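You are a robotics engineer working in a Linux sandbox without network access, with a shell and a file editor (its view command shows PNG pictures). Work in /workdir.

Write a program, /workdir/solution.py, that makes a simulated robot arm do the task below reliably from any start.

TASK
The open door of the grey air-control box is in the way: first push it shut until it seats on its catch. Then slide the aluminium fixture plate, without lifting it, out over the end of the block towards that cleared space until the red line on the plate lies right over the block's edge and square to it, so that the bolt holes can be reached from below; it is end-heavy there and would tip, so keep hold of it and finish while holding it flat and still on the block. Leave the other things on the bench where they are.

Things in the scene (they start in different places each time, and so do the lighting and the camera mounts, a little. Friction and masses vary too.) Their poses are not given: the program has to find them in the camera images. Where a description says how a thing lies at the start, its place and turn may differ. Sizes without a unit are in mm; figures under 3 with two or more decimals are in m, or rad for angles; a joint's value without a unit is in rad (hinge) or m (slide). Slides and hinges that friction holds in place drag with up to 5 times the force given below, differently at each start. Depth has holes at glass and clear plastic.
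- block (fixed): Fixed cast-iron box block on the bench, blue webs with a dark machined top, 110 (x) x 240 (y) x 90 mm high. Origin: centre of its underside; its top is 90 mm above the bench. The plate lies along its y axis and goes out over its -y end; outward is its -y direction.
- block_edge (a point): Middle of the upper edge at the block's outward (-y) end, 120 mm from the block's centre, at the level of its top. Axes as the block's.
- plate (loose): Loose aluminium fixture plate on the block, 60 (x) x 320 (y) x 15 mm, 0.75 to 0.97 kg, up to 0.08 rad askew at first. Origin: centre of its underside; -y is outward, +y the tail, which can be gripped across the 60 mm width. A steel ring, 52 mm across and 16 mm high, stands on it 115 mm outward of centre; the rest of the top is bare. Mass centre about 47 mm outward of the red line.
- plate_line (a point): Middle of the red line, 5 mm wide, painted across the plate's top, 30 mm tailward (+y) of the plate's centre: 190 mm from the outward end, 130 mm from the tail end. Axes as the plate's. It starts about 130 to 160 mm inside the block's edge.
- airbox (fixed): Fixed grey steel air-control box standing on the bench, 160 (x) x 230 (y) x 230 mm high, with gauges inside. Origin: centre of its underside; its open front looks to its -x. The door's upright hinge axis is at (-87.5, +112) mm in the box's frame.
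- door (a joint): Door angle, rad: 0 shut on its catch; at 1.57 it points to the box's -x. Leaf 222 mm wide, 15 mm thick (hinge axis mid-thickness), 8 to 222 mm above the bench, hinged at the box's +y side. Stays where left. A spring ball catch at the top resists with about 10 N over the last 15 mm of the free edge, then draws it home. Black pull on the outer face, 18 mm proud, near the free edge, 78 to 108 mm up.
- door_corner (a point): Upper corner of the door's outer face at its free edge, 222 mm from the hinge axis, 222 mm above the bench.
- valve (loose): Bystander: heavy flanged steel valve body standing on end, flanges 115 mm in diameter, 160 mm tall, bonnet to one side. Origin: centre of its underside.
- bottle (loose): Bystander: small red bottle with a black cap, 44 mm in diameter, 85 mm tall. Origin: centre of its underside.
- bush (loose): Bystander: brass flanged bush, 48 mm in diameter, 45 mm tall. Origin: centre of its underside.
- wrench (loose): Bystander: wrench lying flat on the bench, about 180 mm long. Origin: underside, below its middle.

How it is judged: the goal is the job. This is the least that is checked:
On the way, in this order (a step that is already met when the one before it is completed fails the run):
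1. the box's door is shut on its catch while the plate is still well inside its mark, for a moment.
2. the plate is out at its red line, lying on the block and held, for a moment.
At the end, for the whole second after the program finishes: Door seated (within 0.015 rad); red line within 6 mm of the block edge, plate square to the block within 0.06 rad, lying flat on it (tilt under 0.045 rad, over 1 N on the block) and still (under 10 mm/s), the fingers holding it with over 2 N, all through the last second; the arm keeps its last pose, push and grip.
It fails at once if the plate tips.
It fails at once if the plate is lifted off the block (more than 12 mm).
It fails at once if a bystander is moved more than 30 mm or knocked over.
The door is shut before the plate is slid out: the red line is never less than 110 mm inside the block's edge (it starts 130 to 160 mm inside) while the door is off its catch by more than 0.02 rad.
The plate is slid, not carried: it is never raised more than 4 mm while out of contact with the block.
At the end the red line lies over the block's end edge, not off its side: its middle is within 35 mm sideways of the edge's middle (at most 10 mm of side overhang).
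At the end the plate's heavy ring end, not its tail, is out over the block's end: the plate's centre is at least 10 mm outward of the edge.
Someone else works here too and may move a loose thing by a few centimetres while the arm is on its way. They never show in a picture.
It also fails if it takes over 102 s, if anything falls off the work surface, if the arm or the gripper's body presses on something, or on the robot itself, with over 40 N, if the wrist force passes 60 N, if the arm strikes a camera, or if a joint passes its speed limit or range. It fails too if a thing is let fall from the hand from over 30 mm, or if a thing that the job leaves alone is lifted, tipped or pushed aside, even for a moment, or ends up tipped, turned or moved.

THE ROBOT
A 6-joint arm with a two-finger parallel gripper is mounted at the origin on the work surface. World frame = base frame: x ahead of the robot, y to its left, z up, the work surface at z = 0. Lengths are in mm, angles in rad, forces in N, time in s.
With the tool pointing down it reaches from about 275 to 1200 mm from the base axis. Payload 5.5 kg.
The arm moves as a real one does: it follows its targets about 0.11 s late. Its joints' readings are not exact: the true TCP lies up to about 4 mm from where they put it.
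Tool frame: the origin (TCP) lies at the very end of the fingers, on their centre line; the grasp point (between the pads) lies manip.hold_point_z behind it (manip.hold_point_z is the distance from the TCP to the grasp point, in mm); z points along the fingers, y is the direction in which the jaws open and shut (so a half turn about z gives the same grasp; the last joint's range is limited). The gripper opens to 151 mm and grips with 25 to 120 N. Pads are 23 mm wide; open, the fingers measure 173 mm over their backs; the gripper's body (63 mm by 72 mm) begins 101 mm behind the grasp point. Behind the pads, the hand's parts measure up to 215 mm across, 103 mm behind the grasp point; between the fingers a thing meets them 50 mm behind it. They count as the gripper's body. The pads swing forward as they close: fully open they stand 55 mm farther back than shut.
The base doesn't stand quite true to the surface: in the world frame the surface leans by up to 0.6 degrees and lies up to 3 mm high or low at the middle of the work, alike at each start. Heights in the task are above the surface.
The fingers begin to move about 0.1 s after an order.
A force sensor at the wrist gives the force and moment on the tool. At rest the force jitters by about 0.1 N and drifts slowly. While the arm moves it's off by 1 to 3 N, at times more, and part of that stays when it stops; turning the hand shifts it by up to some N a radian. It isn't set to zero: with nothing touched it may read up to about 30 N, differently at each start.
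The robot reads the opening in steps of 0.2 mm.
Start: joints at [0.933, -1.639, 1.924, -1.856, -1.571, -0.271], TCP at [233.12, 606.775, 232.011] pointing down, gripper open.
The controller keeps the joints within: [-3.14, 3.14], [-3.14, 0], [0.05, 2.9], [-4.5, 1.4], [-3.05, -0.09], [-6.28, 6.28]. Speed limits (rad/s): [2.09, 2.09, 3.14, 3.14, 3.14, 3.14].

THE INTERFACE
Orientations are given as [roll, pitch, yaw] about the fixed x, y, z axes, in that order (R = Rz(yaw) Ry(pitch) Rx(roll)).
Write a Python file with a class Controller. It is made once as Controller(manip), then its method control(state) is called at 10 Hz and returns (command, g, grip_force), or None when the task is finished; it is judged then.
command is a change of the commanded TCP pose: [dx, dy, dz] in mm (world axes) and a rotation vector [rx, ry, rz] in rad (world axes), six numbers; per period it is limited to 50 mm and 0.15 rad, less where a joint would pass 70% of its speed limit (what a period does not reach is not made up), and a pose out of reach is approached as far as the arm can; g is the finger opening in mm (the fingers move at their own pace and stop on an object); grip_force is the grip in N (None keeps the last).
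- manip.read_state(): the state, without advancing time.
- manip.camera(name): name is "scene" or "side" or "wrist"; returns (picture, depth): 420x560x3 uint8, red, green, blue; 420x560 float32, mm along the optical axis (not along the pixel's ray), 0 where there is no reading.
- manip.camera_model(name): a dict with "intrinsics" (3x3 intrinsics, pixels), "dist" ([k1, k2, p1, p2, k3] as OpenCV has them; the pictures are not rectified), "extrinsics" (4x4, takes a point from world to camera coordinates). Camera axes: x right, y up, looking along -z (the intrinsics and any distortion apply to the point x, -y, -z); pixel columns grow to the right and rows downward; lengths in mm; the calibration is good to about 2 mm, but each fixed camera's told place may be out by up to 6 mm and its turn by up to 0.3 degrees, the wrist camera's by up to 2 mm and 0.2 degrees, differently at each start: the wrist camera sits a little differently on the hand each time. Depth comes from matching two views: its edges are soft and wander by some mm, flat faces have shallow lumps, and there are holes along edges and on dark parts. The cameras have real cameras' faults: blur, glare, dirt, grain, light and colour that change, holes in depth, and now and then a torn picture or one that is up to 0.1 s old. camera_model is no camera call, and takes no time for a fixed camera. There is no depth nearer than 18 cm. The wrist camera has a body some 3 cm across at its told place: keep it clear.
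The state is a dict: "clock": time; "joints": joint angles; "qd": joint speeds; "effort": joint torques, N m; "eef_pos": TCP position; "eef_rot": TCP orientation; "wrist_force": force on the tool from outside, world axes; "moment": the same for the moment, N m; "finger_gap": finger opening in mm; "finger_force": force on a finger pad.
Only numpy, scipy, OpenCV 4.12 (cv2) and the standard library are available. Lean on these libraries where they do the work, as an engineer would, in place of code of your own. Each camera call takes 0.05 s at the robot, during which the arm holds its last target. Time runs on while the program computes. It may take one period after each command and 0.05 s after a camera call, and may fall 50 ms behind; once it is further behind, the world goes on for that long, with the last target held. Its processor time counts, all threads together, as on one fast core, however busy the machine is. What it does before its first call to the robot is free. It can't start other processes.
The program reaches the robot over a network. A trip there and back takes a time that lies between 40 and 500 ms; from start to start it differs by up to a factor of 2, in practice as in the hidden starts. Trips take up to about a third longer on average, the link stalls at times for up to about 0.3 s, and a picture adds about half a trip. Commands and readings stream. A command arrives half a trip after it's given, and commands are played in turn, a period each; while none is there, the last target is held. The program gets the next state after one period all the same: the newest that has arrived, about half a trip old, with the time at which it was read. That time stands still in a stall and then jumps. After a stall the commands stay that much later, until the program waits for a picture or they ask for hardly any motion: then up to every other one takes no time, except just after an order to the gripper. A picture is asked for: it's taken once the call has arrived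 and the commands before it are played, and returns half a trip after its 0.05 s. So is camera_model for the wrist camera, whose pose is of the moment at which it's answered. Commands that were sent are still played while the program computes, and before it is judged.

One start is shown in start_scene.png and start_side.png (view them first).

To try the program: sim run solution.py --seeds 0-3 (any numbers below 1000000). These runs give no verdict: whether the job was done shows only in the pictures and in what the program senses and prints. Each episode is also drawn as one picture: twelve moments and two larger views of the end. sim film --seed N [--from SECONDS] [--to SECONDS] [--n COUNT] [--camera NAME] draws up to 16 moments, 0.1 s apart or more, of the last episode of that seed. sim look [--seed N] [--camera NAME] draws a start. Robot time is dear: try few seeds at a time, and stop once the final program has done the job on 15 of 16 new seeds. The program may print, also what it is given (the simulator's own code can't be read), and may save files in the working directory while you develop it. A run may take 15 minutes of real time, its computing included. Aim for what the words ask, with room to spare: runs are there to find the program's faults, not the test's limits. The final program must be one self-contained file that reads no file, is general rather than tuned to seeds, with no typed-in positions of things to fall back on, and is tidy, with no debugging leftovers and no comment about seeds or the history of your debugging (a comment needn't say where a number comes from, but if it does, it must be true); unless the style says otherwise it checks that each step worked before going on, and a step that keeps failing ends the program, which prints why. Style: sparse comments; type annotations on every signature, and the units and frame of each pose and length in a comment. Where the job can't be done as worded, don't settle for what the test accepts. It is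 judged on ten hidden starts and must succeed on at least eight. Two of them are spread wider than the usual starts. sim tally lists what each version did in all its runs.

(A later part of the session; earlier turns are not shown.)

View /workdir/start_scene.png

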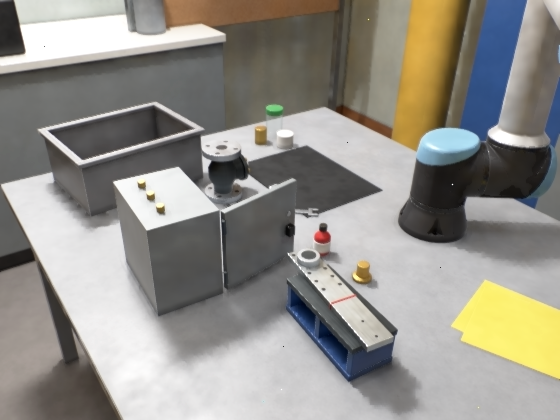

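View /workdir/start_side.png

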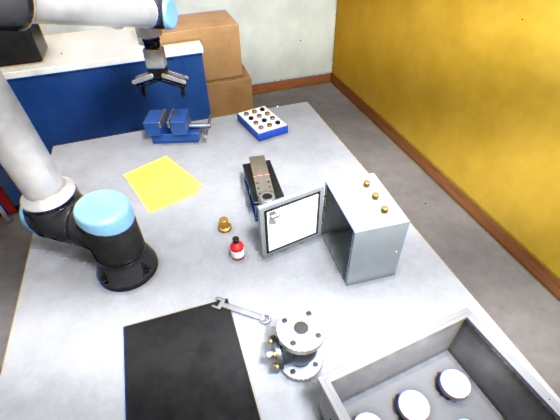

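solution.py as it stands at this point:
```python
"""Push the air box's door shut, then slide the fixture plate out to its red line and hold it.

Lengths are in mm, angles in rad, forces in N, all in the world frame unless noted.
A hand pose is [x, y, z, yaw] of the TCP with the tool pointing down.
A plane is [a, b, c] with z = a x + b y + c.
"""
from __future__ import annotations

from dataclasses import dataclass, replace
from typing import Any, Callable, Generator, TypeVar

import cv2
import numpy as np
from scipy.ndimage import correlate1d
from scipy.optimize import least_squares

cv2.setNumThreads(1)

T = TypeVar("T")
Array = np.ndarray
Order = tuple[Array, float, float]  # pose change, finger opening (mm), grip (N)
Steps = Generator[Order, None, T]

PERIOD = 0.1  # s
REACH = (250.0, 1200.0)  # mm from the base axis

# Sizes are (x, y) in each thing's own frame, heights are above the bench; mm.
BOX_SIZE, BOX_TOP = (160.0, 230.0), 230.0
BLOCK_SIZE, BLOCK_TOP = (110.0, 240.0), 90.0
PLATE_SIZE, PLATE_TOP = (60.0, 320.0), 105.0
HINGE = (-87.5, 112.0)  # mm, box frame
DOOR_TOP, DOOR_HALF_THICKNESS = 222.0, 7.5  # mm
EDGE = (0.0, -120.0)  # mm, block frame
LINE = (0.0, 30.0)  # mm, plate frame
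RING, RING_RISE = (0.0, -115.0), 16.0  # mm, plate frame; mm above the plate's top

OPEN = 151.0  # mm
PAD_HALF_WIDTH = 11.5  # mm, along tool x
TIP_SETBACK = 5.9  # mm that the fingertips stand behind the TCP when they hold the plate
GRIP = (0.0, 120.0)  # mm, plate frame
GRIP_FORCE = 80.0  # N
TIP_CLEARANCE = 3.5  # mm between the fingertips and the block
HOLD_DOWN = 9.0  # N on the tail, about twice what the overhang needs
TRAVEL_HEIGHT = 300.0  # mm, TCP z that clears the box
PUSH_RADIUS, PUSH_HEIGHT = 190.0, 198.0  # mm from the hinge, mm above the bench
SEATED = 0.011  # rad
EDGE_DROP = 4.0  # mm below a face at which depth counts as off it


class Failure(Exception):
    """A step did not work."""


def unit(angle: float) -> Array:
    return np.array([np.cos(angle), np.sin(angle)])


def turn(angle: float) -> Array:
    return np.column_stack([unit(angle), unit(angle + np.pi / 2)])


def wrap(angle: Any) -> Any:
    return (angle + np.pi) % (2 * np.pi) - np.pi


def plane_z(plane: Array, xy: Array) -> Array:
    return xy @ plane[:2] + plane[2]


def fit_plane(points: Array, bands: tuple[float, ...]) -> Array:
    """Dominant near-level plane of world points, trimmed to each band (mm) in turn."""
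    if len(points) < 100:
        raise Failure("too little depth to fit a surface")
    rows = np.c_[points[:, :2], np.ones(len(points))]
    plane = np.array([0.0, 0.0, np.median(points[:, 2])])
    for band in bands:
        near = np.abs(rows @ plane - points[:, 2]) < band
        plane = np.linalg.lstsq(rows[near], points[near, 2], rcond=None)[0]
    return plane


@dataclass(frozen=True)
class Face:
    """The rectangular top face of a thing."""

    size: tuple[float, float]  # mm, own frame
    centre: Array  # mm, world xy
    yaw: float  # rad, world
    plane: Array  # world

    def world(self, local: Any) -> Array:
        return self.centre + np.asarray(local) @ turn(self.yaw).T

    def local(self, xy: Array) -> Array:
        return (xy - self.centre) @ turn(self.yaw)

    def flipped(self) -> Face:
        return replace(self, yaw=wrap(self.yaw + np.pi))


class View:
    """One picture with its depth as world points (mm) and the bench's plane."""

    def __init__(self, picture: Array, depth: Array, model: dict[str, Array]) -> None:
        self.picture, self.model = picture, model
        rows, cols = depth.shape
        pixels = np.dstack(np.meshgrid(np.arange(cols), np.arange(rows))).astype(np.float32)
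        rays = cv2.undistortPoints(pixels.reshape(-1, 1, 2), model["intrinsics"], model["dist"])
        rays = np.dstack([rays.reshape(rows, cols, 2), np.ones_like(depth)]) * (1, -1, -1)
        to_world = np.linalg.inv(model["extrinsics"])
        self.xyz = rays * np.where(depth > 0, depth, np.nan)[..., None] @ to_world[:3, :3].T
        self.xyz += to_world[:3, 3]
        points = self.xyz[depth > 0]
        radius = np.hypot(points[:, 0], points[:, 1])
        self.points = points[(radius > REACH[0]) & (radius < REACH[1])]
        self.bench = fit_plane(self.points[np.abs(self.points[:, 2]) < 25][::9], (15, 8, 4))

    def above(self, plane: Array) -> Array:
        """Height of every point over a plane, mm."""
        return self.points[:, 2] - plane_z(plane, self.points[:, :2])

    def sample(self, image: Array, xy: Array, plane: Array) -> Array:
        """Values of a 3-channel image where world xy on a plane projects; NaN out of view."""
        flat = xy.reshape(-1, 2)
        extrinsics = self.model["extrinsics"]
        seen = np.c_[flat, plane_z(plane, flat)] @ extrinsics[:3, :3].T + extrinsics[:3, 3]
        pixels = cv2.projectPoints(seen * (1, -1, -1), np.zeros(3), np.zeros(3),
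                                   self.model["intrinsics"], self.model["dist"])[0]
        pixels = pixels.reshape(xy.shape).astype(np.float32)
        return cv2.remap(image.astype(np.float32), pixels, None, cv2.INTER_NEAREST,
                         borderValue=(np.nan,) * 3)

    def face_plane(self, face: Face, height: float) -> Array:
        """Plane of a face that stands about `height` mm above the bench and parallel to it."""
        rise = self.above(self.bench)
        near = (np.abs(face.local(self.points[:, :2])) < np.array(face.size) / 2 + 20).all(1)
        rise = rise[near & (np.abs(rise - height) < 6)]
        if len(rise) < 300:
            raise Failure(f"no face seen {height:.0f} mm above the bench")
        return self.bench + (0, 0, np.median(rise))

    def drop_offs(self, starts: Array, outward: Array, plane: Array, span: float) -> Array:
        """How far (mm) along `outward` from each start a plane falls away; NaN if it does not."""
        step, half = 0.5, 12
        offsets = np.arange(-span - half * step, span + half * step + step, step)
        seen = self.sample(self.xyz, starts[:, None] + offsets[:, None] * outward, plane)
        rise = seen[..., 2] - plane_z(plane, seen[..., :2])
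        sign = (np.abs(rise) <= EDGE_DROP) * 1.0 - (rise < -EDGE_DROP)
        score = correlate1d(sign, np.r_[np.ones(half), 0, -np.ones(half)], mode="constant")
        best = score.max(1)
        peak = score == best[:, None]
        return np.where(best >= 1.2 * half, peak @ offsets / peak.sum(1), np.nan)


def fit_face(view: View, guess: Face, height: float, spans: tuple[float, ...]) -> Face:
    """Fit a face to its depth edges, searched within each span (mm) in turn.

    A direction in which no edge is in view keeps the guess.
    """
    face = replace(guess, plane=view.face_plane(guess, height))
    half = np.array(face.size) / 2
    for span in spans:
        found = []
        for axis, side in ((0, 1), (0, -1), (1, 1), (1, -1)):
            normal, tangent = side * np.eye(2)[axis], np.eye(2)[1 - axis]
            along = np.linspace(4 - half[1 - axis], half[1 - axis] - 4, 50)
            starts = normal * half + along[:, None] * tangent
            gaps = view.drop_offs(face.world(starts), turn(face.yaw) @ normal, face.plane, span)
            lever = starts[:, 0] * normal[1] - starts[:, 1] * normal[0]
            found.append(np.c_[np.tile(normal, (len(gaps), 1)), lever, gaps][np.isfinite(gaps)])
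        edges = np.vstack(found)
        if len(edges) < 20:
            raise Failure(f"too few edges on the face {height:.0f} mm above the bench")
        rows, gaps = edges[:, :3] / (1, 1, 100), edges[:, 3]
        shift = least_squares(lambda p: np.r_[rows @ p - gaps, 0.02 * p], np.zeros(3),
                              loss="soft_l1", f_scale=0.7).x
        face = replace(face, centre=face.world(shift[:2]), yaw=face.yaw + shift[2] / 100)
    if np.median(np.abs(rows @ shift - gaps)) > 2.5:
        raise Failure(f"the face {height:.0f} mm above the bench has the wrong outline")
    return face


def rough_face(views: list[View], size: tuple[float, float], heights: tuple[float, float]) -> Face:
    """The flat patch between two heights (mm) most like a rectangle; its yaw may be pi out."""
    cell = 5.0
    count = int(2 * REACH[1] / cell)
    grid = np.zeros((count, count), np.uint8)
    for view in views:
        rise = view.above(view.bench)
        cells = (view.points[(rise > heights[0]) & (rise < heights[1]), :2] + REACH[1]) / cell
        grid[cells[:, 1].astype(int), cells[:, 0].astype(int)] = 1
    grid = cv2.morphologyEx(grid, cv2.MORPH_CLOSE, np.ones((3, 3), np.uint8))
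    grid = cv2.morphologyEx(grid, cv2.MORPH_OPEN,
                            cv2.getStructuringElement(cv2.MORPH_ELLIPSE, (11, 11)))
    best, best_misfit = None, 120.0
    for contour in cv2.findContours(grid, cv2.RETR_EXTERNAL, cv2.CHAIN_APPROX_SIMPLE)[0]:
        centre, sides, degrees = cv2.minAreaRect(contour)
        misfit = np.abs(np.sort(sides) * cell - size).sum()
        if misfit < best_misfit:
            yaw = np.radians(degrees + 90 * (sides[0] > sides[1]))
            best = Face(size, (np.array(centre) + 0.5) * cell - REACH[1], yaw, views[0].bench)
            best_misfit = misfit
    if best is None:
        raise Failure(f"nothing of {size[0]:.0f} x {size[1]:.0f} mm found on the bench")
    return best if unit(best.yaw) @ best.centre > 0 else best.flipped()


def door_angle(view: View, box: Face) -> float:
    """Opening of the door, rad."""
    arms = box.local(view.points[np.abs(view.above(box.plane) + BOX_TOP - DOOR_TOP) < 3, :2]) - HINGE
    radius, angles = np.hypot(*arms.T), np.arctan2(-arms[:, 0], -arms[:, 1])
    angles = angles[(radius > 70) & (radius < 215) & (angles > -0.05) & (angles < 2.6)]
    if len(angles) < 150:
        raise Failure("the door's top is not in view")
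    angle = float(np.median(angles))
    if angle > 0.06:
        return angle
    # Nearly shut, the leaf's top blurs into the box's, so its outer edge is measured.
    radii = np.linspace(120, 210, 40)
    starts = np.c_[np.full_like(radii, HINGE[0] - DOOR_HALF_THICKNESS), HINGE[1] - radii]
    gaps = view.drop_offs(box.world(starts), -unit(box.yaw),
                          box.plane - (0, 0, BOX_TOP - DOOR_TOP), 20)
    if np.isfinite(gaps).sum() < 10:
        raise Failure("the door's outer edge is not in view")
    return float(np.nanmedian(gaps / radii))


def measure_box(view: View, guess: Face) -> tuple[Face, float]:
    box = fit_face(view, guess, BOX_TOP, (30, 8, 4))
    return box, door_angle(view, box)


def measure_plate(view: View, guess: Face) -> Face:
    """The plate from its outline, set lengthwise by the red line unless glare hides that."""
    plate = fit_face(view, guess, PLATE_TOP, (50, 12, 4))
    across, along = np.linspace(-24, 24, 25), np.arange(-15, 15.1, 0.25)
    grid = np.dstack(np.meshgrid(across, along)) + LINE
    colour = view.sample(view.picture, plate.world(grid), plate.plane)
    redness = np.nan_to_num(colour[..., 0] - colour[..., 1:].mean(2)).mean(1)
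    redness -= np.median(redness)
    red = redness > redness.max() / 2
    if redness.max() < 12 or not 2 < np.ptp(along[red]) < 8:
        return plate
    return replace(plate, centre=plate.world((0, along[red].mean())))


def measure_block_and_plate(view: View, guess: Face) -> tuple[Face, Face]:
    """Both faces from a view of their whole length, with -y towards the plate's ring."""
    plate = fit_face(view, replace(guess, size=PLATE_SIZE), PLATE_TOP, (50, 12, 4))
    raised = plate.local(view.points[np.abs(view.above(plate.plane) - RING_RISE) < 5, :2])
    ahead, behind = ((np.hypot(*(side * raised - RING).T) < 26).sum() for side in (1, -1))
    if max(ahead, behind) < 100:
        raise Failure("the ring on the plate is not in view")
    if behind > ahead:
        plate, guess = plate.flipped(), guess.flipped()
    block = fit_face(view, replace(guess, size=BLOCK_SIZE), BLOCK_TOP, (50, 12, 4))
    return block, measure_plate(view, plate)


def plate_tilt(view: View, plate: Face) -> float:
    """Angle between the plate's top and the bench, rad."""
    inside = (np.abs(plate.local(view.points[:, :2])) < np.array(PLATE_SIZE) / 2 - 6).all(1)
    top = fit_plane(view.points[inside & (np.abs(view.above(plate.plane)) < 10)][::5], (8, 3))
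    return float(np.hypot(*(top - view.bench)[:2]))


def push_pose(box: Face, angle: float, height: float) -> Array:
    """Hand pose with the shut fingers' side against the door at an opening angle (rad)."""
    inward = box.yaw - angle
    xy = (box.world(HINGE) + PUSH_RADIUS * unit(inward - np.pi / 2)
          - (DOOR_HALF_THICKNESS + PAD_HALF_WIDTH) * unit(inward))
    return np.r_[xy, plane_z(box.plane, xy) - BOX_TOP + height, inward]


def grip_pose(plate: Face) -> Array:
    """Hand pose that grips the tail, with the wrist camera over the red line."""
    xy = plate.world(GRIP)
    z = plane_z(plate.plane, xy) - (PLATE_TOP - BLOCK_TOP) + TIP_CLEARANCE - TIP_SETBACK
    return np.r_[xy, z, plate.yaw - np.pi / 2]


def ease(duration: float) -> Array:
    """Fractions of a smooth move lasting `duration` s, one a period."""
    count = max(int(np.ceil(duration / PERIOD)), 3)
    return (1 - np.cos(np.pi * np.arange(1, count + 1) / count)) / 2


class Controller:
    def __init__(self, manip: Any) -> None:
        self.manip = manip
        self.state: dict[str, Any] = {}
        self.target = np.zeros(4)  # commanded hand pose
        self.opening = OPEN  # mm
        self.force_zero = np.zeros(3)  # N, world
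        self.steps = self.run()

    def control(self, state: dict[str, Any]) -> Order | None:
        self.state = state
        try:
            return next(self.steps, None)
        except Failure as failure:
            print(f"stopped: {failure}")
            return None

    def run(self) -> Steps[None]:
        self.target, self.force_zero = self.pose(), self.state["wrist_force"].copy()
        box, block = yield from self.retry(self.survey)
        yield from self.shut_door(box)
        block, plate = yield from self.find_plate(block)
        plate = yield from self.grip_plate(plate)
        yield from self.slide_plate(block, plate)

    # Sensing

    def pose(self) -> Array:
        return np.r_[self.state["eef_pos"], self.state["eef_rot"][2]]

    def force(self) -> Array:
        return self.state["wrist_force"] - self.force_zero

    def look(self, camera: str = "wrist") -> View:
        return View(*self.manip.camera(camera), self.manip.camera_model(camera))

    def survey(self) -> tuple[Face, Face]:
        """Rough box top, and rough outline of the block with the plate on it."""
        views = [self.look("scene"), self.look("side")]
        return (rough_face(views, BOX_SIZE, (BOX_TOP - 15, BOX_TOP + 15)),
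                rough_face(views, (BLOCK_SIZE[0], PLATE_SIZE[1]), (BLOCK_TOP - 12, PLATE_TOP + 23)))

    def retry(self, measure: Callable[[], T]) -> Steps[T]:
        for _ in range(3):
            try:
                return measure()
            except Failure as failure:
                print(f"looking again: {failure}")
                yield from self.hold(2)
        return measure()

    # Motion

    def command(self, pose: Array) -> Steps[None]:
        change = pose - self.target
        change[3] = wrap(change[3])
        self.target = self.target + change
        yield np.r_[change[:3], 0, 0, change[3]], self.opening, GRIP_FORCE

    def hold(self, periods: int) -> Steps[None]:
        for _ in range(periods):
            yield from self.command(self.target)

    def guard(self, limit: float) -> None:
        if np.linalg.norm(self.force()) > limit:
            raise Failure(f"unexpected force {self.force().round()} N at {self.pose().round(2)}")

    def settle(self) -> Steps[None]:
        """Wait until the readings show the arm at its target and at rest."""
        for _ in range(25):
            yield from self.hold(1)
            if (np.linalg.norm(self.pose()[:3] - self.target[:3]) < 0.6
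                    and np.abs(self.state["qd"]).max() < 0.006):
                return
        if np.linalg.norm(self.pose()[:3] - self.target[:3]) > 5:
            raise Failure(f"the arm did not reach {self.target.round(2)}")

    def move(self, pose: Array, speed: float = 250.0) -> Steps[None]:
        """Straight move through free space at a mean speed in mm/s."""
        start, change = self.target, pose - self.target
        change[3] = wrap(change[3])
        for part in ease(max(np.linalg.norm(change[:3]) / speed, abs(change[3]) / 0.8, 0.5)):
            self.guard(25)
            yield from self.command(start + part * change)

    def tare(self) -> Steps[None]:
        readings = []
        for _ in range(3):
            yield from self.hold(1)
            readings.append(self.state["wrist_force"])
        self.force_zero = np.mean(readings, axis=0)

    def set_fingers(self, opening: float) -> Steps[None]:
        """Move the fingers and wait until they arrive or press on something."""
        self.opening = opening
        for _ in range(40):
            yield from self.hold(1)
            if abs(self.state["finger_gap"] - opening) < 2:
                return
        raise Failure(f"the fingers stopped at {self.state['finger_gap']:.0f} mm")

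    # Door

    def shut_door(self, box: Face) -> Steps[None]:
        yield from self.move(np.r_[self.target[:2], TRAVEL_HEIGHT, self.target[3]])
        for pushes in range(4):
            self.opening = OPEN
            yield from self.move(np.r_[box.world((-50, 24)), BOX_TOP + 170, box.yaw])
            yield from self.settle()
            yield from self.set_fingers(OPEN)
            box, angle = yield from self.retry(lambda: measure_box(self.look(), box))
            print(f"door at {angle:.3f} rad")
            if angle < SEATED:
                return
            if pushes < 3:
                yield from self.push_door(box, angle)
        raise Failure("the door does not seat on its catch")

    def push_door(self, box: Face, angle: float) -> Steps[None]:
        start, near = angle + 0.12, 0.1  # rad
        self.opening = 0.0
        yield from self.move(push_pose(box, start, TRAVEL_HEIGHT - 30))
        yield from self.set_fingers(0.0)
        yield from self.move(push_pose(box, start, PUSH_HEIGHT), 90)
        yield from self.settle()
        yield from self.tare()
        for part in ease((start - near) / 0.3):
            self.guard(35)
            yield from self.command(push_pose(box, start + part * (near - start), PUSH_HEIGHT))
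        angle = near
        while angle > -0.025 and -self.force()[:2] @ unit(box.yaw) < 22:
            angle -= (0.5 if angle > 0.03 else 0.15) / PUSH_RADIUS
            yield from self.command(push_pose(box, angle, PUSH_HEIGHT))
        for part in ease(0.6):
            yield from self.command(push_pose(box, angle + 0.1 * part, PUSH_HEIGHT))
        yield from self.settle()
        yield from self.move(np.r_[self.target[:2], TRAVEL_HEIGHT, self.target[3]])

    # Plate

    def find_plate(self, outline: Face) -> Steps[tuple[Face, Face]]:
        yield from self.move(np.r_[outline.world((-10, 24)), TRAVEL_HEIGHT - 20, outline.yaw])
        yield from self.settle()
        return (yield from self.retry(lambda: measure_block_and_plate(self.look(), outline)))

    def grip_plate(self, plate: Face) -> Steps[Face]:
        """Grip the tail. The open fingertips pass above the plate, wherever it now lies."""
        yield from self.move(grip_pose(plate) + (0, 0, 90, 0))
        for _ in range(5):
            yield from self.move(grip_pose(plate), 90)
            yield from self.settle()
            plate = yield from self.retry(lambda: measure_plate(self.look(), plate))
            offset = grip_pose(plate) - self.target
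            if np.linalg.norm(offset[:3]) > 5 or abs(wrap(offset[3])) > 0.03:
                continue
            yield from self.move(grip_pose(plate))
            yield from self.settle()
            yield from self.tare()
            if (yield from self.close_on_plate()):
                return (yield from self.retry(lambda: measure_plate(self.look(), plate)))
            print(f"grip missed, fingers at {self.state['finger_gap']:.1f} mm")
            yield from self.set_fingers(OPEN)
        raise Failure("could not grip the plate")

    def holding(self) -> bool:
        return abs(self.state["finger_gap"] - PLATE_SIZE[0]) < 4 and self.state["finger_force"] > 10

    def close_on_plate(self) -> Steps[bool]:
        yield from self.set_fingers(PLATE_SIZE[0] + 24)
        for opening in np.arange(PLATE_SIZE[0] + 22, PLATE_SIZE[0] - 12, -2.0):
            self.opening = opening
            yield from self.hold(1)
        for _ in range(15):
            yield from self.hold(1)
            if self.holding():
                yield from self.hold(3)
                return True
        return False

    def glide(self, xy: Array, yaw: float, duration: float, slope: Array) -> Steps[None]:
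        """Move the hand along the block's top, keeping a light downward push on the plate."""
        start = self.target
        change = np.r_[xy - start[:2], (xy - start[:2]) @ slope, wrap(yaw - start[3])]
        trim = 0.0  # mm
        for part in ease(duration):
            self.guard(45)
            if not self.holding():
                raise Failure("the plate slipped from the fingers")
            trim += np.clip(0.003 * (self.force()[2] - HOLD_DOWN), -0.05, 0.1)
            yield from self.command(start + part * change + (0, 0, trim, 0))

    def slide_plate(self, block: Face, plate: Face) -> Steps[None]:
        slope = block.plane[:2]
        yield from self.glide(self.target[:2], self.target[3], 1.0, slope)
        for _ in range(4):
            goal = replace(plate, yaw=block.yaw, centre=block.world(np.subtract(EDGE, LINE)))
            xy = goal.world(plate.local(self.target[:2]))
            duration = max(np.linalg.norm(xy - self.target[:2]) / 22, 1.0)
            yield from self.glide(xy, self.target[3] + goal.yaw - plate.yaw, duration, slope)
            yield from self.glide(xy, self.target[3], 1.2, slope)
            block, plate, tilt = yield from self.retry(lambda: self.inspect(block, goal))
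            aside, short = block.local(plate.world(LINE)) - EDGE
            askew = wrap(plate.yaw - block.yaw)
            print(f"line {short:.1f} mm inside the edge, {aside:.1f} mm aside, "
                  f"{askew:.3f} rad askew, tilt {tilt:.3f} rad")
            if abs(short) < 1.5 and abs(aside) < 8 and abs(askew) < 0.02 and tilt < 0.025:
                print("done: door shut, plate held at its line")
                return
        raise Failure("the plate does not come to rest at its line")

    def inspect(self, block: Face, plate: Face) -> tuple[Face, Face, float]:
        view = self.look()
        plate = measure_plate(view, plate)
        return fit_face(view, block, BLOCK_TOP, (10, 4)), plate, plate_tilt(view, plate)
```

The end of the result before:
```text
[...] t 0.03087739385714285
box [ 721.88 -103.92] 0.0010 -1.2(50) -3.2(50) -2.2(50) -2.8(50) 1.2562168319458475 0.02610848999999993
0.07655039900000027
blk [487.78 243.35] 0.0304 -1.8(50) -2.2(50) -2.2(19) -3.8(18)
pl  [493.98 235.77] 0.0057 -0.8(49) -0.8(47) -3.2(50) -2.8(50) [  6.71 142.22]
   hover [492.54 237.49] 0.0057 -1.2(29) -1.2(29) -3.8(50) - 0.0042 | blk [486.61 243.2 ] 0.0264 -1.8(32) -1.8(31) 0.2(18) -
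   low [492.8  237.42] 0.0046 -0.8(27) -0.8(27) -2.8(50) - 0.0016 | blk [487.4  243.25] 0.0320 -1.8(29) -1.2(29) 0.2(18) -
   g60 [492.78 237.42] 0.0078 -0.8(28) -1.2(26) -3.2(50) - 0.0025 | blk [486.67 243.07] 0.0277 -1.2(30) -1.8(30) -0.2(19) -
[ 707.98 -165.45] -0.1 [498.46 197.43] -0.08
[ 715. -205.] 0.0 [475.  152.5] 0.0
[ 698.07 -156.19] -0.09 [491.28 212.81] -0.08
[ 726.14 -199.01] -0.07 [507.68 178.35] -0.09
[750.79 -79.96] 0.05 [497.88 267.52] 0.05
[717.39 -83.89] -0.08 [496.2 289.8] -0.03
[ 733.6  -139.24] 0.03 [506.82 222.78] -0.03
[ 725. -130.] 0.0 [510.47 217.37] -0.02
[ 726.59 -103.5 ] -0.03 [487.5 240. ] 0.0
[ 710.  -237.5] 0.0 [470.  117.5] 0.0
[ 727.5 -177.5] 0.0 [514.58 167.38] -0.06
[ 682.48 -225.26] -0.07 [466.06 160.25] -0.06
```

```bash
cd /workdir; python3 - <<'E'
s=open('solution.py').read()
s=s.replace('''        return np.where(best >= 1.2 * half, peak @ offsets / peak.sum(1), np.nan)
''','''        edges = peak @ offsets / peak.sum(1)
        # Blur makes the plane seem to fall away early, the more so the deeper the drop.
        close = np.abs(offsets - edges[:, None]) <= half * step
        drop = np.where(close & (sign < 0), -rise, 0).max(1).clip(2 * EDGE_DROP)
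        depth = -np.c_[starts, plane_z(plane, starts), np.ones(len(starts))] @ self.model["extrinsics"][2]
        blur = EDGE_BLUR * depth / self.model["intrinsics"][0, 0]
        return np.where(best >= 1.2 * half, edges - blur * ndtri(EDGE_DROP / drop), np.nan)
''').replace("import least_squares\n","import least_squares\nfrom scipy.special import ndtri\n").replace("counts as off it\n","counts as off it\nEDGE_BLUR = 1.2  # pixels, standard deviation of the wrist depth's blur\n")
open('solution.py','w').write(s)
E
python3 a.py | head -32
cat > dbg_tail.py <<'E'

import pickle,time
_C=Controller
class Controller(_C):
    def __init__(s,m):
        super().__init__(m); s.log=[]; s.views=[]
    def look(s,camera='wrist'):
        a=s.manip.camera(camera);m=s.manip.camera_model(camera)
        s.views.append((camera,a,m,s.state['clock']))
        return View(*a,m)
    def control(s,st):
        r=super().control(st)
        g=s.steps;names=[]
        while g is not None and getattr(g,'gi_frame',None): names.append(g.gi_code.co_name); g=g.gi_yieldfrom
        s.log.append((st['clock'],'/'.join(names[1:-1]),s.target.copy(),s.pose(),s.force().copy(),st['finger_gap'],st['finger_force'],st['moment']))
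        if r is None:
            n=f'/workdir/data/r_{time.time():.3f}.pkl'
            pickle.dump((s.log,s.views),open(n,'wb'));print(n,'Fend',s.force().round(1),'finger',st['finger_gap'],round(st['finger_force'],1))
        return r
E
cat > show.py <<'E'
import pickle,sys,numpy as np,glob
np.set_printoptions(precision=2,suppress=True,linewidth=170,floatmode='fixed')
L,V=pickle.load(open(sorted(glob.glob('data/r_*'))[int(sys.argv[1])],'rb'))
for l in [l for l in L if any(k in l[1] for k in sys.argv[3:])][::int(sys.argv[2])]: print(f'{l[0]:.1f}',l[1][-22:],l[2],(l[2]-l[3])[:3],l[4].round(1),round(l[5],1),round(l[6],1))
E
cat solution.py dbg_tail.py > dbg.py; sim run dbg.py --seeds 0
```

```text
t 0.03646656814285714
box [723.22 -87.94] -0.0746 0.1(50) 0.5(49) 0.7(49) 0.4(50) 1.2892633981659398 0.02855887200000007
0.08025562199999992
blk [505.64 277.97] -0.0471 0.2(50) -0.0(50) -0.2(18) -0.2(17)
pl  [502.73 284.34] 0.0038 0.2(50) 0.1(45) -0.6(50) -0.2(50) [ -4.74 156.18]
   hover [502.83 285.62] 0.0087 -0.1(28) -0.1(28) -1.3(50) - 0.0013 | blk [505.19 279.3 ] -0.0504 0.0(28) -0.1(28) 0.1(19) -
   low [502.49 285.69] 0.0042 -0.3(26) -0.1(25) -0.3(50) - 0.0002 | blk [505.08 279.14] -0.0519 -0.0(25) -0.0(25) 0.1(19) -
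   g60 [502.6  285.71] 0.0061 -0.1(27) -0.2(23) -0.6(49) - 0.0021 | blk [505.15 279.7 ] -0.0527 -0.0(26) 0.1(27) -0.2(18) -
t 0.034877586857142866
box [ 677.35 -226.88] -0.0750 0.2(50) 0.4(48) 0.4(50) 0.5(49) 1.4684018037998987 0.026717341000000117
0.07936568100000008
blk [467.13 141.54] -0.0762 0.2(50) 0.7(50) 0.3(19) 0.3(16)
pl  [462.16 149.89] -0.1355 0.5(48) 0.6(46) 0.4(50) -0.0(50) [ -3.81 157.9 ]
   hover [461.81 154.27] -0.1357 -0.1(27) -0.1(28) -0.1(50) - 0.0019 | blk [466.81 146.52] -0.0761 0.0(26) 0.1(27) 0.1(20) -
   low [462.03 154.41] -0.1368 -0.0(25) 0.1(25) -0.3(50) - 0.0037 | blk [466.95 146.26] -0.0794 0.0(23) 0.2(24) -0.2(18) -
   g60 [462.01 154.31] -0.1368 -0.2(25) -0.1(27) -0.1(50) - 0.005 | blk [467.1  146.35] -0.0738 0.2(25) 0.2(26) 0.1(16) -
t 0.031117556714285715
box [ 709.45 -169.49] -0.1381 0.2(50) 0.3(50) 0.3(49) 0.3(50) 1.545686018491487 0.028394683000000143
0.07848052099999991
blk [505.65 191.92] -0.0774 0.2(50) -0.0(50) -0.6(20) -0.9(18)
pl  [511.38 198.79] -0.0396 0.1(50) 0.5(46) -0.9(50) -0.7(50) [  4.04 157.27]
   hover [511.13 201.11] -0.0408 -0.1(29) -0.0(29) -0.8(50) - 0.0044 | blk [505.55 194.19] -0.0738 -0.1(29) -0.1(29) -0.4(18) -
   low [510.47 201.43] -0.0413 0.1(27) -0.3(27) -0.8(50) - 0.0018 | blk [505.01 194.35] -0.0765 0.0(26) -0.0(26) 0.1(19) -
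   g60 [510.63 201.29] -0.0411 -0.2(28) -0.2(28) -1.1(50) - 0.0037 | blk [505.08 193.83] -0.0769 -0.2(27) -0.2(27) -0.2(19) -
t 0.033212943857142845
box [ 722.46 -103.86] -0.0002 0.2(50) 0.0(48) 0.2(50) 0.2(50) 1.2551515106491475 0.027669512000000118
0.08068232199999992
blk [487.78 243.89] 0.0288 0.2(50) -0.0(50) -0.7(19) -1.0(18)
pl  [494.1  235.75] 0.0085 0.0(49) 0.0(46) -1.1(50) -0.6(50) [  6.69 141.67]
   hover [492.63 237.44] 0.0076 -0.2(29) -0.6(29) -1.8(50) - 0.003 | blk [486.61 245.09] 0.0260 -0.1(32) -0.1(32) 0.1(18) -
   low [492.69 237.43] 0.0019 -0.3(27) -0.3(27) -1.3(50) - 0.0015 | blk [487.09 244.8 ] 0.0310 -0.1(29) -0.0(29) 0.1(19) -
   g60 [492.81 237.47] 0.0067 -0.1(28) -0.2(26) -1.6(50) - 0.0037 | blk [486.63 244.6 ] 0.0272 -0.2(31) -0.3(30) -0.1(19) -
seed 0: ran (48.39 s, 0.52 s of it while the program computed)
  peaks (forces smoothed over 0.04 s; joint_speed as a share of its limit): {'wrist_N': 35.29, 'joint_speed': 0.42}
  printed:
    door at 1.549 rad
    door at -0.009 rad
    line -1.5 mm inside the edge, 1.9 mm aside, 0.004 rad askew, tilt 0.002 rad
    done: door shut, plate held at its line
    /workdir/data/r_1799217459.576.pkl Fend [0.  3.3 9.1] finger 56.643 83.4
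seed 0 drawn, picture: /workdir/pics/film_17_0.png
1 run
```

```bash
cd /workdir; python3 show.py -1 2 push_door | tail -75; python3 show.py -1 3 close_on slide_plate
```

View /workdir/pics/film_17_0.png

```text
8.7 /push_door/settle/hold [457.59  16.01 199.11  -1.81] [ 0.09 -0.06 -9.77] [-0.40 -6.40 -0.20] 0.0 0.0
8.9 /push_door/settle/hold [457.59  16.01 199.11  -1.81] [ 0.16 -0.09 -0.38] [-1.40 -6.50 -0.30] 0.0 0.0
9.1 or/push_door/tare/hold [457.59  16.01 199.11  -1.81] [ 0.00 -0.03 -0.02] [-1.00 -6.30  0.20] 0.0 0.0
9.3 shut_door/push_door [457.51  15.77 199.11  -1.80] [-0.06 -0.28  0.03] [ 0.10 -0.00 -0.10] 0.0 0.0
9.5 shut_door/push_door [456.83  13.78 199.11  -1.79] [-0.77 -2.27 -0.01] [ 0.00 -0.10 -0.10] 0.0 0.0
9.7 shut_door/push_door [455.55   9.81 199.10  -1.77] [-1.85 -5.78  0.00] [-0.20 -0.00 -0.00] -0.0 0.0
9.9 shut_door/push_door [453.82   3.88 199.08  -1.74] [-2.84 -9.40 -0.03] [ 0.20  0.30 -0.10] 0.0 0.0
10.1 shut_door/push_door [451.85  -3.98 199.06  -1.70] [ -3.55 -13.26  -0.06] [ 0.50  0.70 -0.50] 0.0 0.0
10.3 shut_door/push_door [449.88 -13.70 199.03  -1.64] [ -3.71 -16.59  -0.11] [ 0.40 -0.30 -0.50] 0.0 0.0
10.6 shut_door/push_door [448.23 -25.17 199.00  -1.58] [ -3.42 -20.05  -0.12] [1.40 1.50 0.20] 0.0 0.7
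10.7 shut_door/push_door [447.21 -38.22 198.95  -1.52] [ -2.61 -23.63  -0.11] [ 1.90  1.10 -0.10] 0.0 0.7
10.9 shut_door/push_door [447.12 -52.64 198.88  -1.44] [ -1.13 -26.44  -0.14] [ 2.40  1.20 -0.80] 0.0 0.7
11.2 shut_door/push_door [448.24 -68.14 198.81  -1.36] [  0.93 -28.24  -0.17] [ 1.80  1.90 -0.80] 0.0 0.7
11.3 shut_door/push_door [450.79 -84.38 198.72  -1.27] [  3.42 -29.93  -0.16] [ 1.80  1.90 -0.20] 0.0 0.7
11.6 shut_door/push_door [ 454.92 -100.99  198.61   -1.18] [  6.28 -30.99  -0.17] [ 2.40  2.20 -0.40] 0.0 0.7
11.7 shut_door/push_door [ 460.69 -117.57  198.50   -1.09] [  9.42 -31.92  -0.24] [2.90 1.00 0.00] 0.0 0.7
11.9 shut_door/push_door [ 468.03 -133.71  198.37   -1.00] [ 12.48 -31.50  -0.29] [ 3.40  2.30 -0.10] 0.0 0.7
12.1 shut_door/push_door [ 476.81 -149.05  198.24   -0.91] [ 15.37 -30.30  -0.28] [ 3.10  2.50 -0.20] 0.0 0.7
12.3 shut_door/push_door [ 486.78 -163.26  198.10   -0.81] [ 17.92 -28.46  -0.26] [2.90 3.30 0.40] 0.0 0.7
12.5 shut_door/push_door [ 497.62 -176.11  197.97   -0.73] [ 19.90 -26.06  -0.31] [2.80 3.70 0.70] 0.0 0.7
12.7 shut_door/push_door [ 508.97 -187.42  197.83   -0.64] [ 21.23 -23.28  -0.28] [2.60 3.00 1.00] 0.0 0.7
12.9 shut_door/push_door [ 520.42 -197.11  197.71   -0.56] [ 21.82 -20.30  -0.26] [2.70 3.10 0.50] 0.0 0.7
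13.1 shut_door/push_door [ 531.58 -205.20  197.59   -0.49] [ 21.64 -17.17  -0.25] [2.90 2.80 0.90] 0.0 0.7
13.3 shut_door/push_door [ 542.06 -211.75  197.48   -0.43] [ 20.72 -14.17  -0.22] [2.80 3.60 0.80] 0.0 0.7
13.5 shut_door/push_door [ 551.52 -216.89  197.39   -0.37] [ 19.09 -11.34  -0.22] [2.40 4.30 0.50] 0.0 0.7
13.7 shut_door/push_door [ 559.66 -220.79  197.31   -0.32] [16.89 -8.77 -0.15] [2.10 3.80 1.10] 0.0 0.7
13.9 shut_door/push_door [ 566.24 -223.60  197.25   -0.29] [14.10 -6.51 -0.23] [1.60 3.60 1.00] 0.0 0.7
14.1 shut_door/push_door [ 571.07 -225.48  197.21   -0.26] [10.93 -4.53 -0.12] [2.40 3.90 0.70] 0.0 0.7
14.3 shut_door/push_door [ 574.02 -226.56  197.18   -0.24] [ 7.45 -2.87 -0.13] [2.20 3.40 1.30] 0.0 0.6
14.5 shut_door/push_door [ 575.01 -226.90  197.17   -0.24] [ 3.79 -1.39 -0.06] [2.20 3.30 1.00] 0.0 0.6
14.8 shut_door/push_door [ 575.96 -227.23  197.16   -0.23] [ 1.85 -0.65 -0.11] [2.20 3.30 1.10] 0.0 0.6
14.9 shut_door/push_door [ 576.91 -227.56  197.16   -0.23] [ 1.81 -0.63 -0.06] [2.10 3.40 0.90] 0.0 0.6
15.1 shut_door/push_door [ 577.87 -227.88  197.15   -0.22] [ 1.86 -0.60 -0.09] [1.80 3.60 1.00] 0.0 0.6
15.3 shut_door/push_door [ 578.82 -228.19  197.14   -0.22] [ 1.86 -0.63 -0.09] [2.00 3.30 0.90] 0.0 0.6
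15.6 shut_door/push_door [ 579.78 -228.50  197.13   -0.21] [ 2.03 -0.64 -0.04] [-2.50  4.20  4.20] 0.0 3.0
15.8 shut_door/push_door [ 580.74 -228.80  197.12   -0.20] [ 2.11 -0.64 -0.05] [-1.70  4.50  4.10] 0.0 2.9
15.9 shut_door/push_door [ 581.70 -229.10  197.11   -0.20] [ 2.07 -0.62 -0.09] [-1.70  4.80  3.90] 0.0 2.7
16.1 shut_door/push_door [ 582.66 -229.40  197.11   -0.19] [ 2.10 -0.61 -0.09] [-1.30  4.50  3.60] 0.0 2.5
16.4 shut_door/push_door [ 583.62 -229.68  197.10   -0.19] [ 2.04 -0.54 -0.08] [-1.00  4.10  3.50] 0.0 2.2
16.5 shut_door/push_door [ 584.58 -229.97  197.09   -0.18] [ 2.04 -0.55 -0.11] [-0.50  4.00  2.90] 0.0 2.0
16.7 shut_door/push_door [ 585.55 -230.25  197.08   -0.18] [ 2.03 -0.54 -0.10] [0.00 3.90 2.60] 0.0 1.7
16.9 shut_door/push_door [ 586.52 -230.52  197.07   -0.17] [ 1.96 -0.50 -0.08] [0.70 3.30 2.20] 0.0 1.5
17.1 shut_door/push_door [ 587.49 -230.79  197.06   -0.17] [ 1.96 -0.50 -0.12] [1.20 3.80 2.20] 0.0 1.2
17.4 shut_door/push_door [ 588.12 -230.96  197.06   -0.16] [ 1.56 -0.37 -0.10] [1.60 3.20 1.30] 0.0 0.9
17.6 shut_door/push_door [ 588.41 -231.04  197.06   -0.16] [ 0.84 -0.17 -0.09] [2.10 3.10 0.60] 0.0 0.7
17.7 shut_door/push_door [ 588.70 -231.12  197.05   -0.16] [ 0.58 -0.11 -0.12] [1.90 3.00 0.70] -0.0 0.5
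17.9 shut_door/push_door [ 588.99 -231.19  197.05   -0.16] [ 0.60 -0.13 -0.08] [2.40 3.10 0.40] -0.0 0.5
18.1 shut_door/push_door [ 589.28 -231.27  197.05   -0.16] [ 0.59 -0.10 -0.06] [2.60 3.00 0.60] -0.0 0.4
18.3 shut_door/push_door [ 589.57 -231.35  197.05   -0.16] [ 0.59 -0.11 -0.06] [2.80 2.80 0.10] -0.0 0.3
18.5 shut_door/push_door [ 589.86 -231.42  197.04   -0.16] [ 0.60 -0.11 -0.04] [3.00 3.10 0.20] -0.0 0.2
18.7 shut_door/push_door [ 590.16 -231.50  197.04   -0.15] [ 0.57 -0.18 -0.03] [ 3.00  3.00 -0.00] -0.0 0.2
18.9 shut_door/push_door [ 590.45 -231.57  197.04   -0.15] [ 0.55 -0.17 -0.03] [ 3.50  3.00 -0.10] -0.0 0.1
19.1 shut_door/push_door [ 590.74 -231.65  197.04   -0.15] [ 0.58 -0.20 -0.00] [ 3.40  3.20 -0.30] -0.0 0.0
19.3 shut_door/push_door [ 591.03 -231.72  197.03   -0.15] [ 0.56 -0.20 -0.01] [ 3.40  3.50 -0.50] -0.0 0.0
19.6 shut_door/push_door [ 591.32 -231.80  197.03   -0.15] [ 0.55 -0.18  0.01] [ 3.50  3.40 -0.40] 0.0 0.0
19.7 shut_door/push_door [ 591.62 -231.87  197.03   -0.15] [ 0.55 -0.15 -0.06] [ 3.30  3.50 -0.00] 0.0 0.0
19.9 shut_door/push_door [ 591.91 -231.94  197.03   -0.14] [ 0.56 -0.17 -0.03] [ 3.50  3.60 -0.10] 0.0 0.0
20.1 shut_door/push_door [ 592.20 -232.02  197.02   -0.14] [ 0.57 -0.19 -0.02] [ 3.40  3.40 -0.00] -0.0 0.0
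20.3 shut_door/push_door [ 592.50 -232.09  197.02   -0.14] [ 0.57 -0.16 -0.04] [ 3.70  3.30 -0.10] 0.0 0.0
20.6 shut_door/push_door [ 592.79 -232.16  197.02   -0.14] [ 0.56 -0.14 -0.00] [ 3.60  3.40 -0.30] 0.0 0.0
20.8 shut_door/push_door [ 593.08 -232.23  197.02   -0.14] [ 0.55 -0.15 -0.01] [ 3.70  3.50 -0.10] 0.0 0.0
20.9 shut_door/push_door [ 593.37 -232.30  197.01   -0.14] [ 0.68 -0.15 -0.01] [0.90 3.90 1.70] 0.0 1.4
21.1 shut_door/push_door [ 593.67 -232.37  197.01   -0.13] [ 0.90 -0.23 -0.02] [-2.90  5.10  4.50] 0.0 3.2
21.3 shut_door/push_door [ 593.96 -232.44  197.01   -0.13] [ 1.14 -0.27  0.01] [-6.50  5.80  7.10] 0.0 5.1
21.6 shut_door/push_door [ 594.25 -232.51  197.01   -0.13] [ 1.37 -0.29  0.04] [-10.70   7.10   9.70] 0.0 7.1
21.8 shut_door/push_door [ 594.55 -232.58  197.00   -0.13] [ 1.58 -0.28  0.04] [-14.20   8.10  12.10] 0.0 9.1
21.9 shut_door/push_door [ 594.84 -232.65  197.00   -0.13] [ 1.78 -0.30  0.02] [-18.00   8.50  14.90] 0.0 11.0
22.1 shut_door/push_door [ 593.74 -232.39  197.01   -0.13] [0.67 0.00 0.07] [-21.40   9.40  17.50] 0.0 12.8
22.4 shut_door/push_door [ 585.74 -230.30  197.08   -0.18] [-7.42  2.13  0.13] [-25.50  10.50  19.90] 0.0 14.8
22.5 shut_door/push_door [ 577.84 -227.87  197.15   -0.22] [-14.58   4.27   0.07] [ 4.20  3.40 -0.30] 0.0 0.0
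22.7 /push_door/settle/hold [ 576.63 -227.46  197.16   -0.23] [-8.28  2.52  0.07] [3.50 3.30 0.50] 0.0 0.0
22.9 /push_door/settle/hold [ 576.63 -227.46  197.16   -0.23] [-1.39  0.40 -0.04] [3.30 3.60 0.10] 0.0 0.0
23.1 ut_door/push_door/move [ 576.63 -227.46  206.98   -0.23] [-0.02 -0.03  9.77] [ 3.70  3.10 -0.20] 0.0 0.0
23.3 ut_door/push_door/move [ 576.63 -227.46  264.47   -0.23] [ 0.00 -0.03 67.28] [ 3.80  2.90 -0.20] 0.0 0.0
23.6 ut_door/push_door/move [ 576.63 -227.46  300.00   -0.23] [ 0.42 -0.35 84.94] [ 4.30  3.50 -2.30] 0.0 0.0
33.6 plate/set_fingers/hold [515.34 321.25  88.14  -1.61] [ 0.00 -0.04 -0.03] [0.00 0.10 0.20] 150.8 0.0
33.9 plate/set_fingers/hold [515.34 321.25  88.14  -1.61] [-0.03 -0.04 -0.05] [-0.20 -0.30  0.10] 148.7 0.0
34.2 plate/set_fingers/hold [515.34 321.25  88.14  -1.61] [ 0.00 -0.01 -0.01] [-0.10 -0.00  0.00] 104.9 0.0
34.5 te/close_on_plate/hold [515.34 321.25  88.14  -1.61] [ 0.02 -0.02  0.00] [ 0.10 -0.20  0.00] 83.9 0.0
34.8 te/close_on_plate/hold [515.34 321.25  88.14  -1.61] [-0.01 -0.02 -0.04] [-0.10 -0.00 -0.00] 78.2 0.0
35.1 te/close_on_plate/hold [515.34 321.25  88.14  -1.61] [ 0.02 -0.01  0.01] [-0.10 -0.50  0.00] 72.4 0.0
35.4 te/close_on_plate/hold [515.34 321.25  88.14  -1.61] [-0.01 -0.02 -0.02] [-0.10 -0.30 -0.20] 66.2 0.0
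35.7 te/close_on_plate/hold [515.34 321.25  88.14  -1.61] [-0.20 -0.04 -0.15] [-0.30 -0.50  1.00] 60.2 0.5
36.0 te/close_on_plate/hold [515.34 321.25  88.14  -1.61] [-0.80 -0.25 -0.98] [-1.00 -1.00 12.80] 56.6 83.3
36.3 te/close_on_plate/hold [515.34 321.25  88.14  -1.61] [-0.86 -0.30 -1.03] [-2.30 -1.00 14.10] 56.6 83.7
37.1 slide_plate/glide [515.34 321.25  88.18  -1.61] [-0.86 -0.27 -0.97] [-2.10 -1.00 13.90] 56.6 83.7
37.4 slide_plate/glide [515.34 321.25  88.22  -1.61] [-0.82 -0.30 -0.92] [-1.50 -0.80 13.20] 56.6 83.6
37.7 slide_plate/glide [515.34 321.25  88.26  -1.61] [-0.84 -0.28 -0.89] [-1.00 -0.70 12.10] 56.6 83.5
38.0 slide_plate/glide [515.32 320.96  88.28  -1.61] [-0.87 -0.56 -0.89] [-0.90 -0.40 11.50] 56.6 83.5
38.3 slide_plate/glide [515.22 319.41  88.29  -1.61] [-1.01 -1.99 -0.88] [0.60 1.30 9.70] 56.6 83.3
38.6 slide_plate/glide [515.02 316.57  88.28  -1.61] [-1.04 -3.87 -0.92] [0.10 2.70 8.80] 56.6 83.3
38.9 slide_plate/glide [514.75 312.48  88.27  -1.62] [-1.16 -5.49 -0.89] [0.30 3.10 9.10] 56.6 83.3
39.2 slide_plate/glide [514.39 307.20  88.25  -1.62] [-1.27 -6.87 -0.91] [-0.30  3.60  8.80] 56.6 83.3
39.5 slide_plate/glide [513.96 300.83  88.23  -1.62] [-1.37 -8.42 -0.90] [-0.00  3.30  9.10] 56.6 83.3
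39.8 slide_plate/glide [513.46 293.48  88.21  -1.62] [-1.43 -9.69 -0.87] [-0.00  3.00  9.10] 56.6 83.3
40.1 slide_plate/glide [512.90 285.25  88.19  -1.62] [ -1.53 -10.82  -0.94] [-0.20  3.30  9.10] 56.6 83.4
40.4 slide_plate/glide [512.30 276.30  88.16  -1.63] [ -1.56 -11.54  -0.91] [-0.10  3.40  9.50] 56.6 83.4
40.7 slide_plate/glide [511.65 266.77  88.14  -1.63] [ -1.66 -12.27  -0.91] [-0.20  3.00  9.70] 56.6 83.4
41.0 slide_plate/glide [510.98 256.82  88.11  -1.63] [ -1.64 -12.83  -0.90] [-0.20  3.40  9.50] 56.6 83.4
41.3 slide_plate/glide [510.29 246.61  88.09  -1.64] [ -1.70 -13.14  -0.91] [0.10 3.50 9.50] 56.6 83.4
41.6 slide_plate/glide [509.59 236.32  88.06  -1.64] [ -1.76 -13.55  -0.90] [0.10 3.20 9.40] 56.6 83.4
41.9 slide_plate/glide [508.90 226.11  88.03  -1.64] [ -1.69 -13.47  -0.86] [0.20 2.80 9.90] 56.6 83.4
42.2 slide_plate/glide [508.23 216.15  88.01  -1.64] [ -1.68 -13.16  -0.87] [0.60 3.60 9.90] 56.6 83.4
42.5 slide_plate/glide [507.58 206.62  87.99  -1.65] [ -1.64 -12.68  -0.84] [-0.20  3.00  9.80] 56.6 83.4
42.8 slide_plate/glide [506.98 197.67  87.97  -1.65] [ -1.60 -11.94  -0.86] [0.70 3.60 9.70] 56.6 83.4
43.1 slide_plate/glide [506.42 189.45  87.95  -1.65] [ -1.56 -10.76  -0.86] [-0.20  3.30  9.90] 56.6 83.4
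43.4 slide_plate/glide [505.92 182.09  87.94  -1.65] [-1.50 -9.93 -0.86] [-0.10  3.20  9.80] 56.6 83.4
43.7 slide_plate/glide [505.49 175.72  87.93  -1.66] [-1.38 -8.46 -0.85] [-0.40  3.80 10.00] 56.6 83.4
44.0 slide_plate/glide [505.13 170.45  87.92  -1.66] [-1.33 -7.29 -0.84] [ 0.20  3.20 10.00] 56.6 83.4
44.3 slide_plate/glide [504.86 166.36  87.91  -1.66] [-1.15 -5.75 -0.80] [-0.30  3.30  9.70] 56.6 83.4
44.6 slide_plate/glide [504.67 163.51  87.91  -1.66] [-1.09 -4.18 -0.82] [-0.10  2.80 10.00] 56.6 83.4
44.9 slide_plate/glide [504.56 161.97  87.91  -1.66] [-0.99 -2.54 -0.83] [0.10 3.40 9.60] 56.6 83.4
45.2 slide_plate/glide [504.54 161.67  87.92  -1.66] [-0.81 -0.90 -0.78] [-0.30  2.90  9.60] 56.6 83.4
45.5 slide_plate/glide [504.54 161.67  87.92  -1.66] [-0.82 -0.28 -0.80] [-0.10  3.10  9.60] 56.6 83.4
45.8 slide_plate/glide [504.54 161.67  87.93  -1.66] [-0.84 -0.27 -0.77] [0.10 3.00 9.40] 56.6 83.4
46.1 slide_plate/glide [504.54 161.67  87.93  -1.66] [-0.77 -0.27 -0.74] [-0.10  3.10  9.50] 56.6 83.4
```

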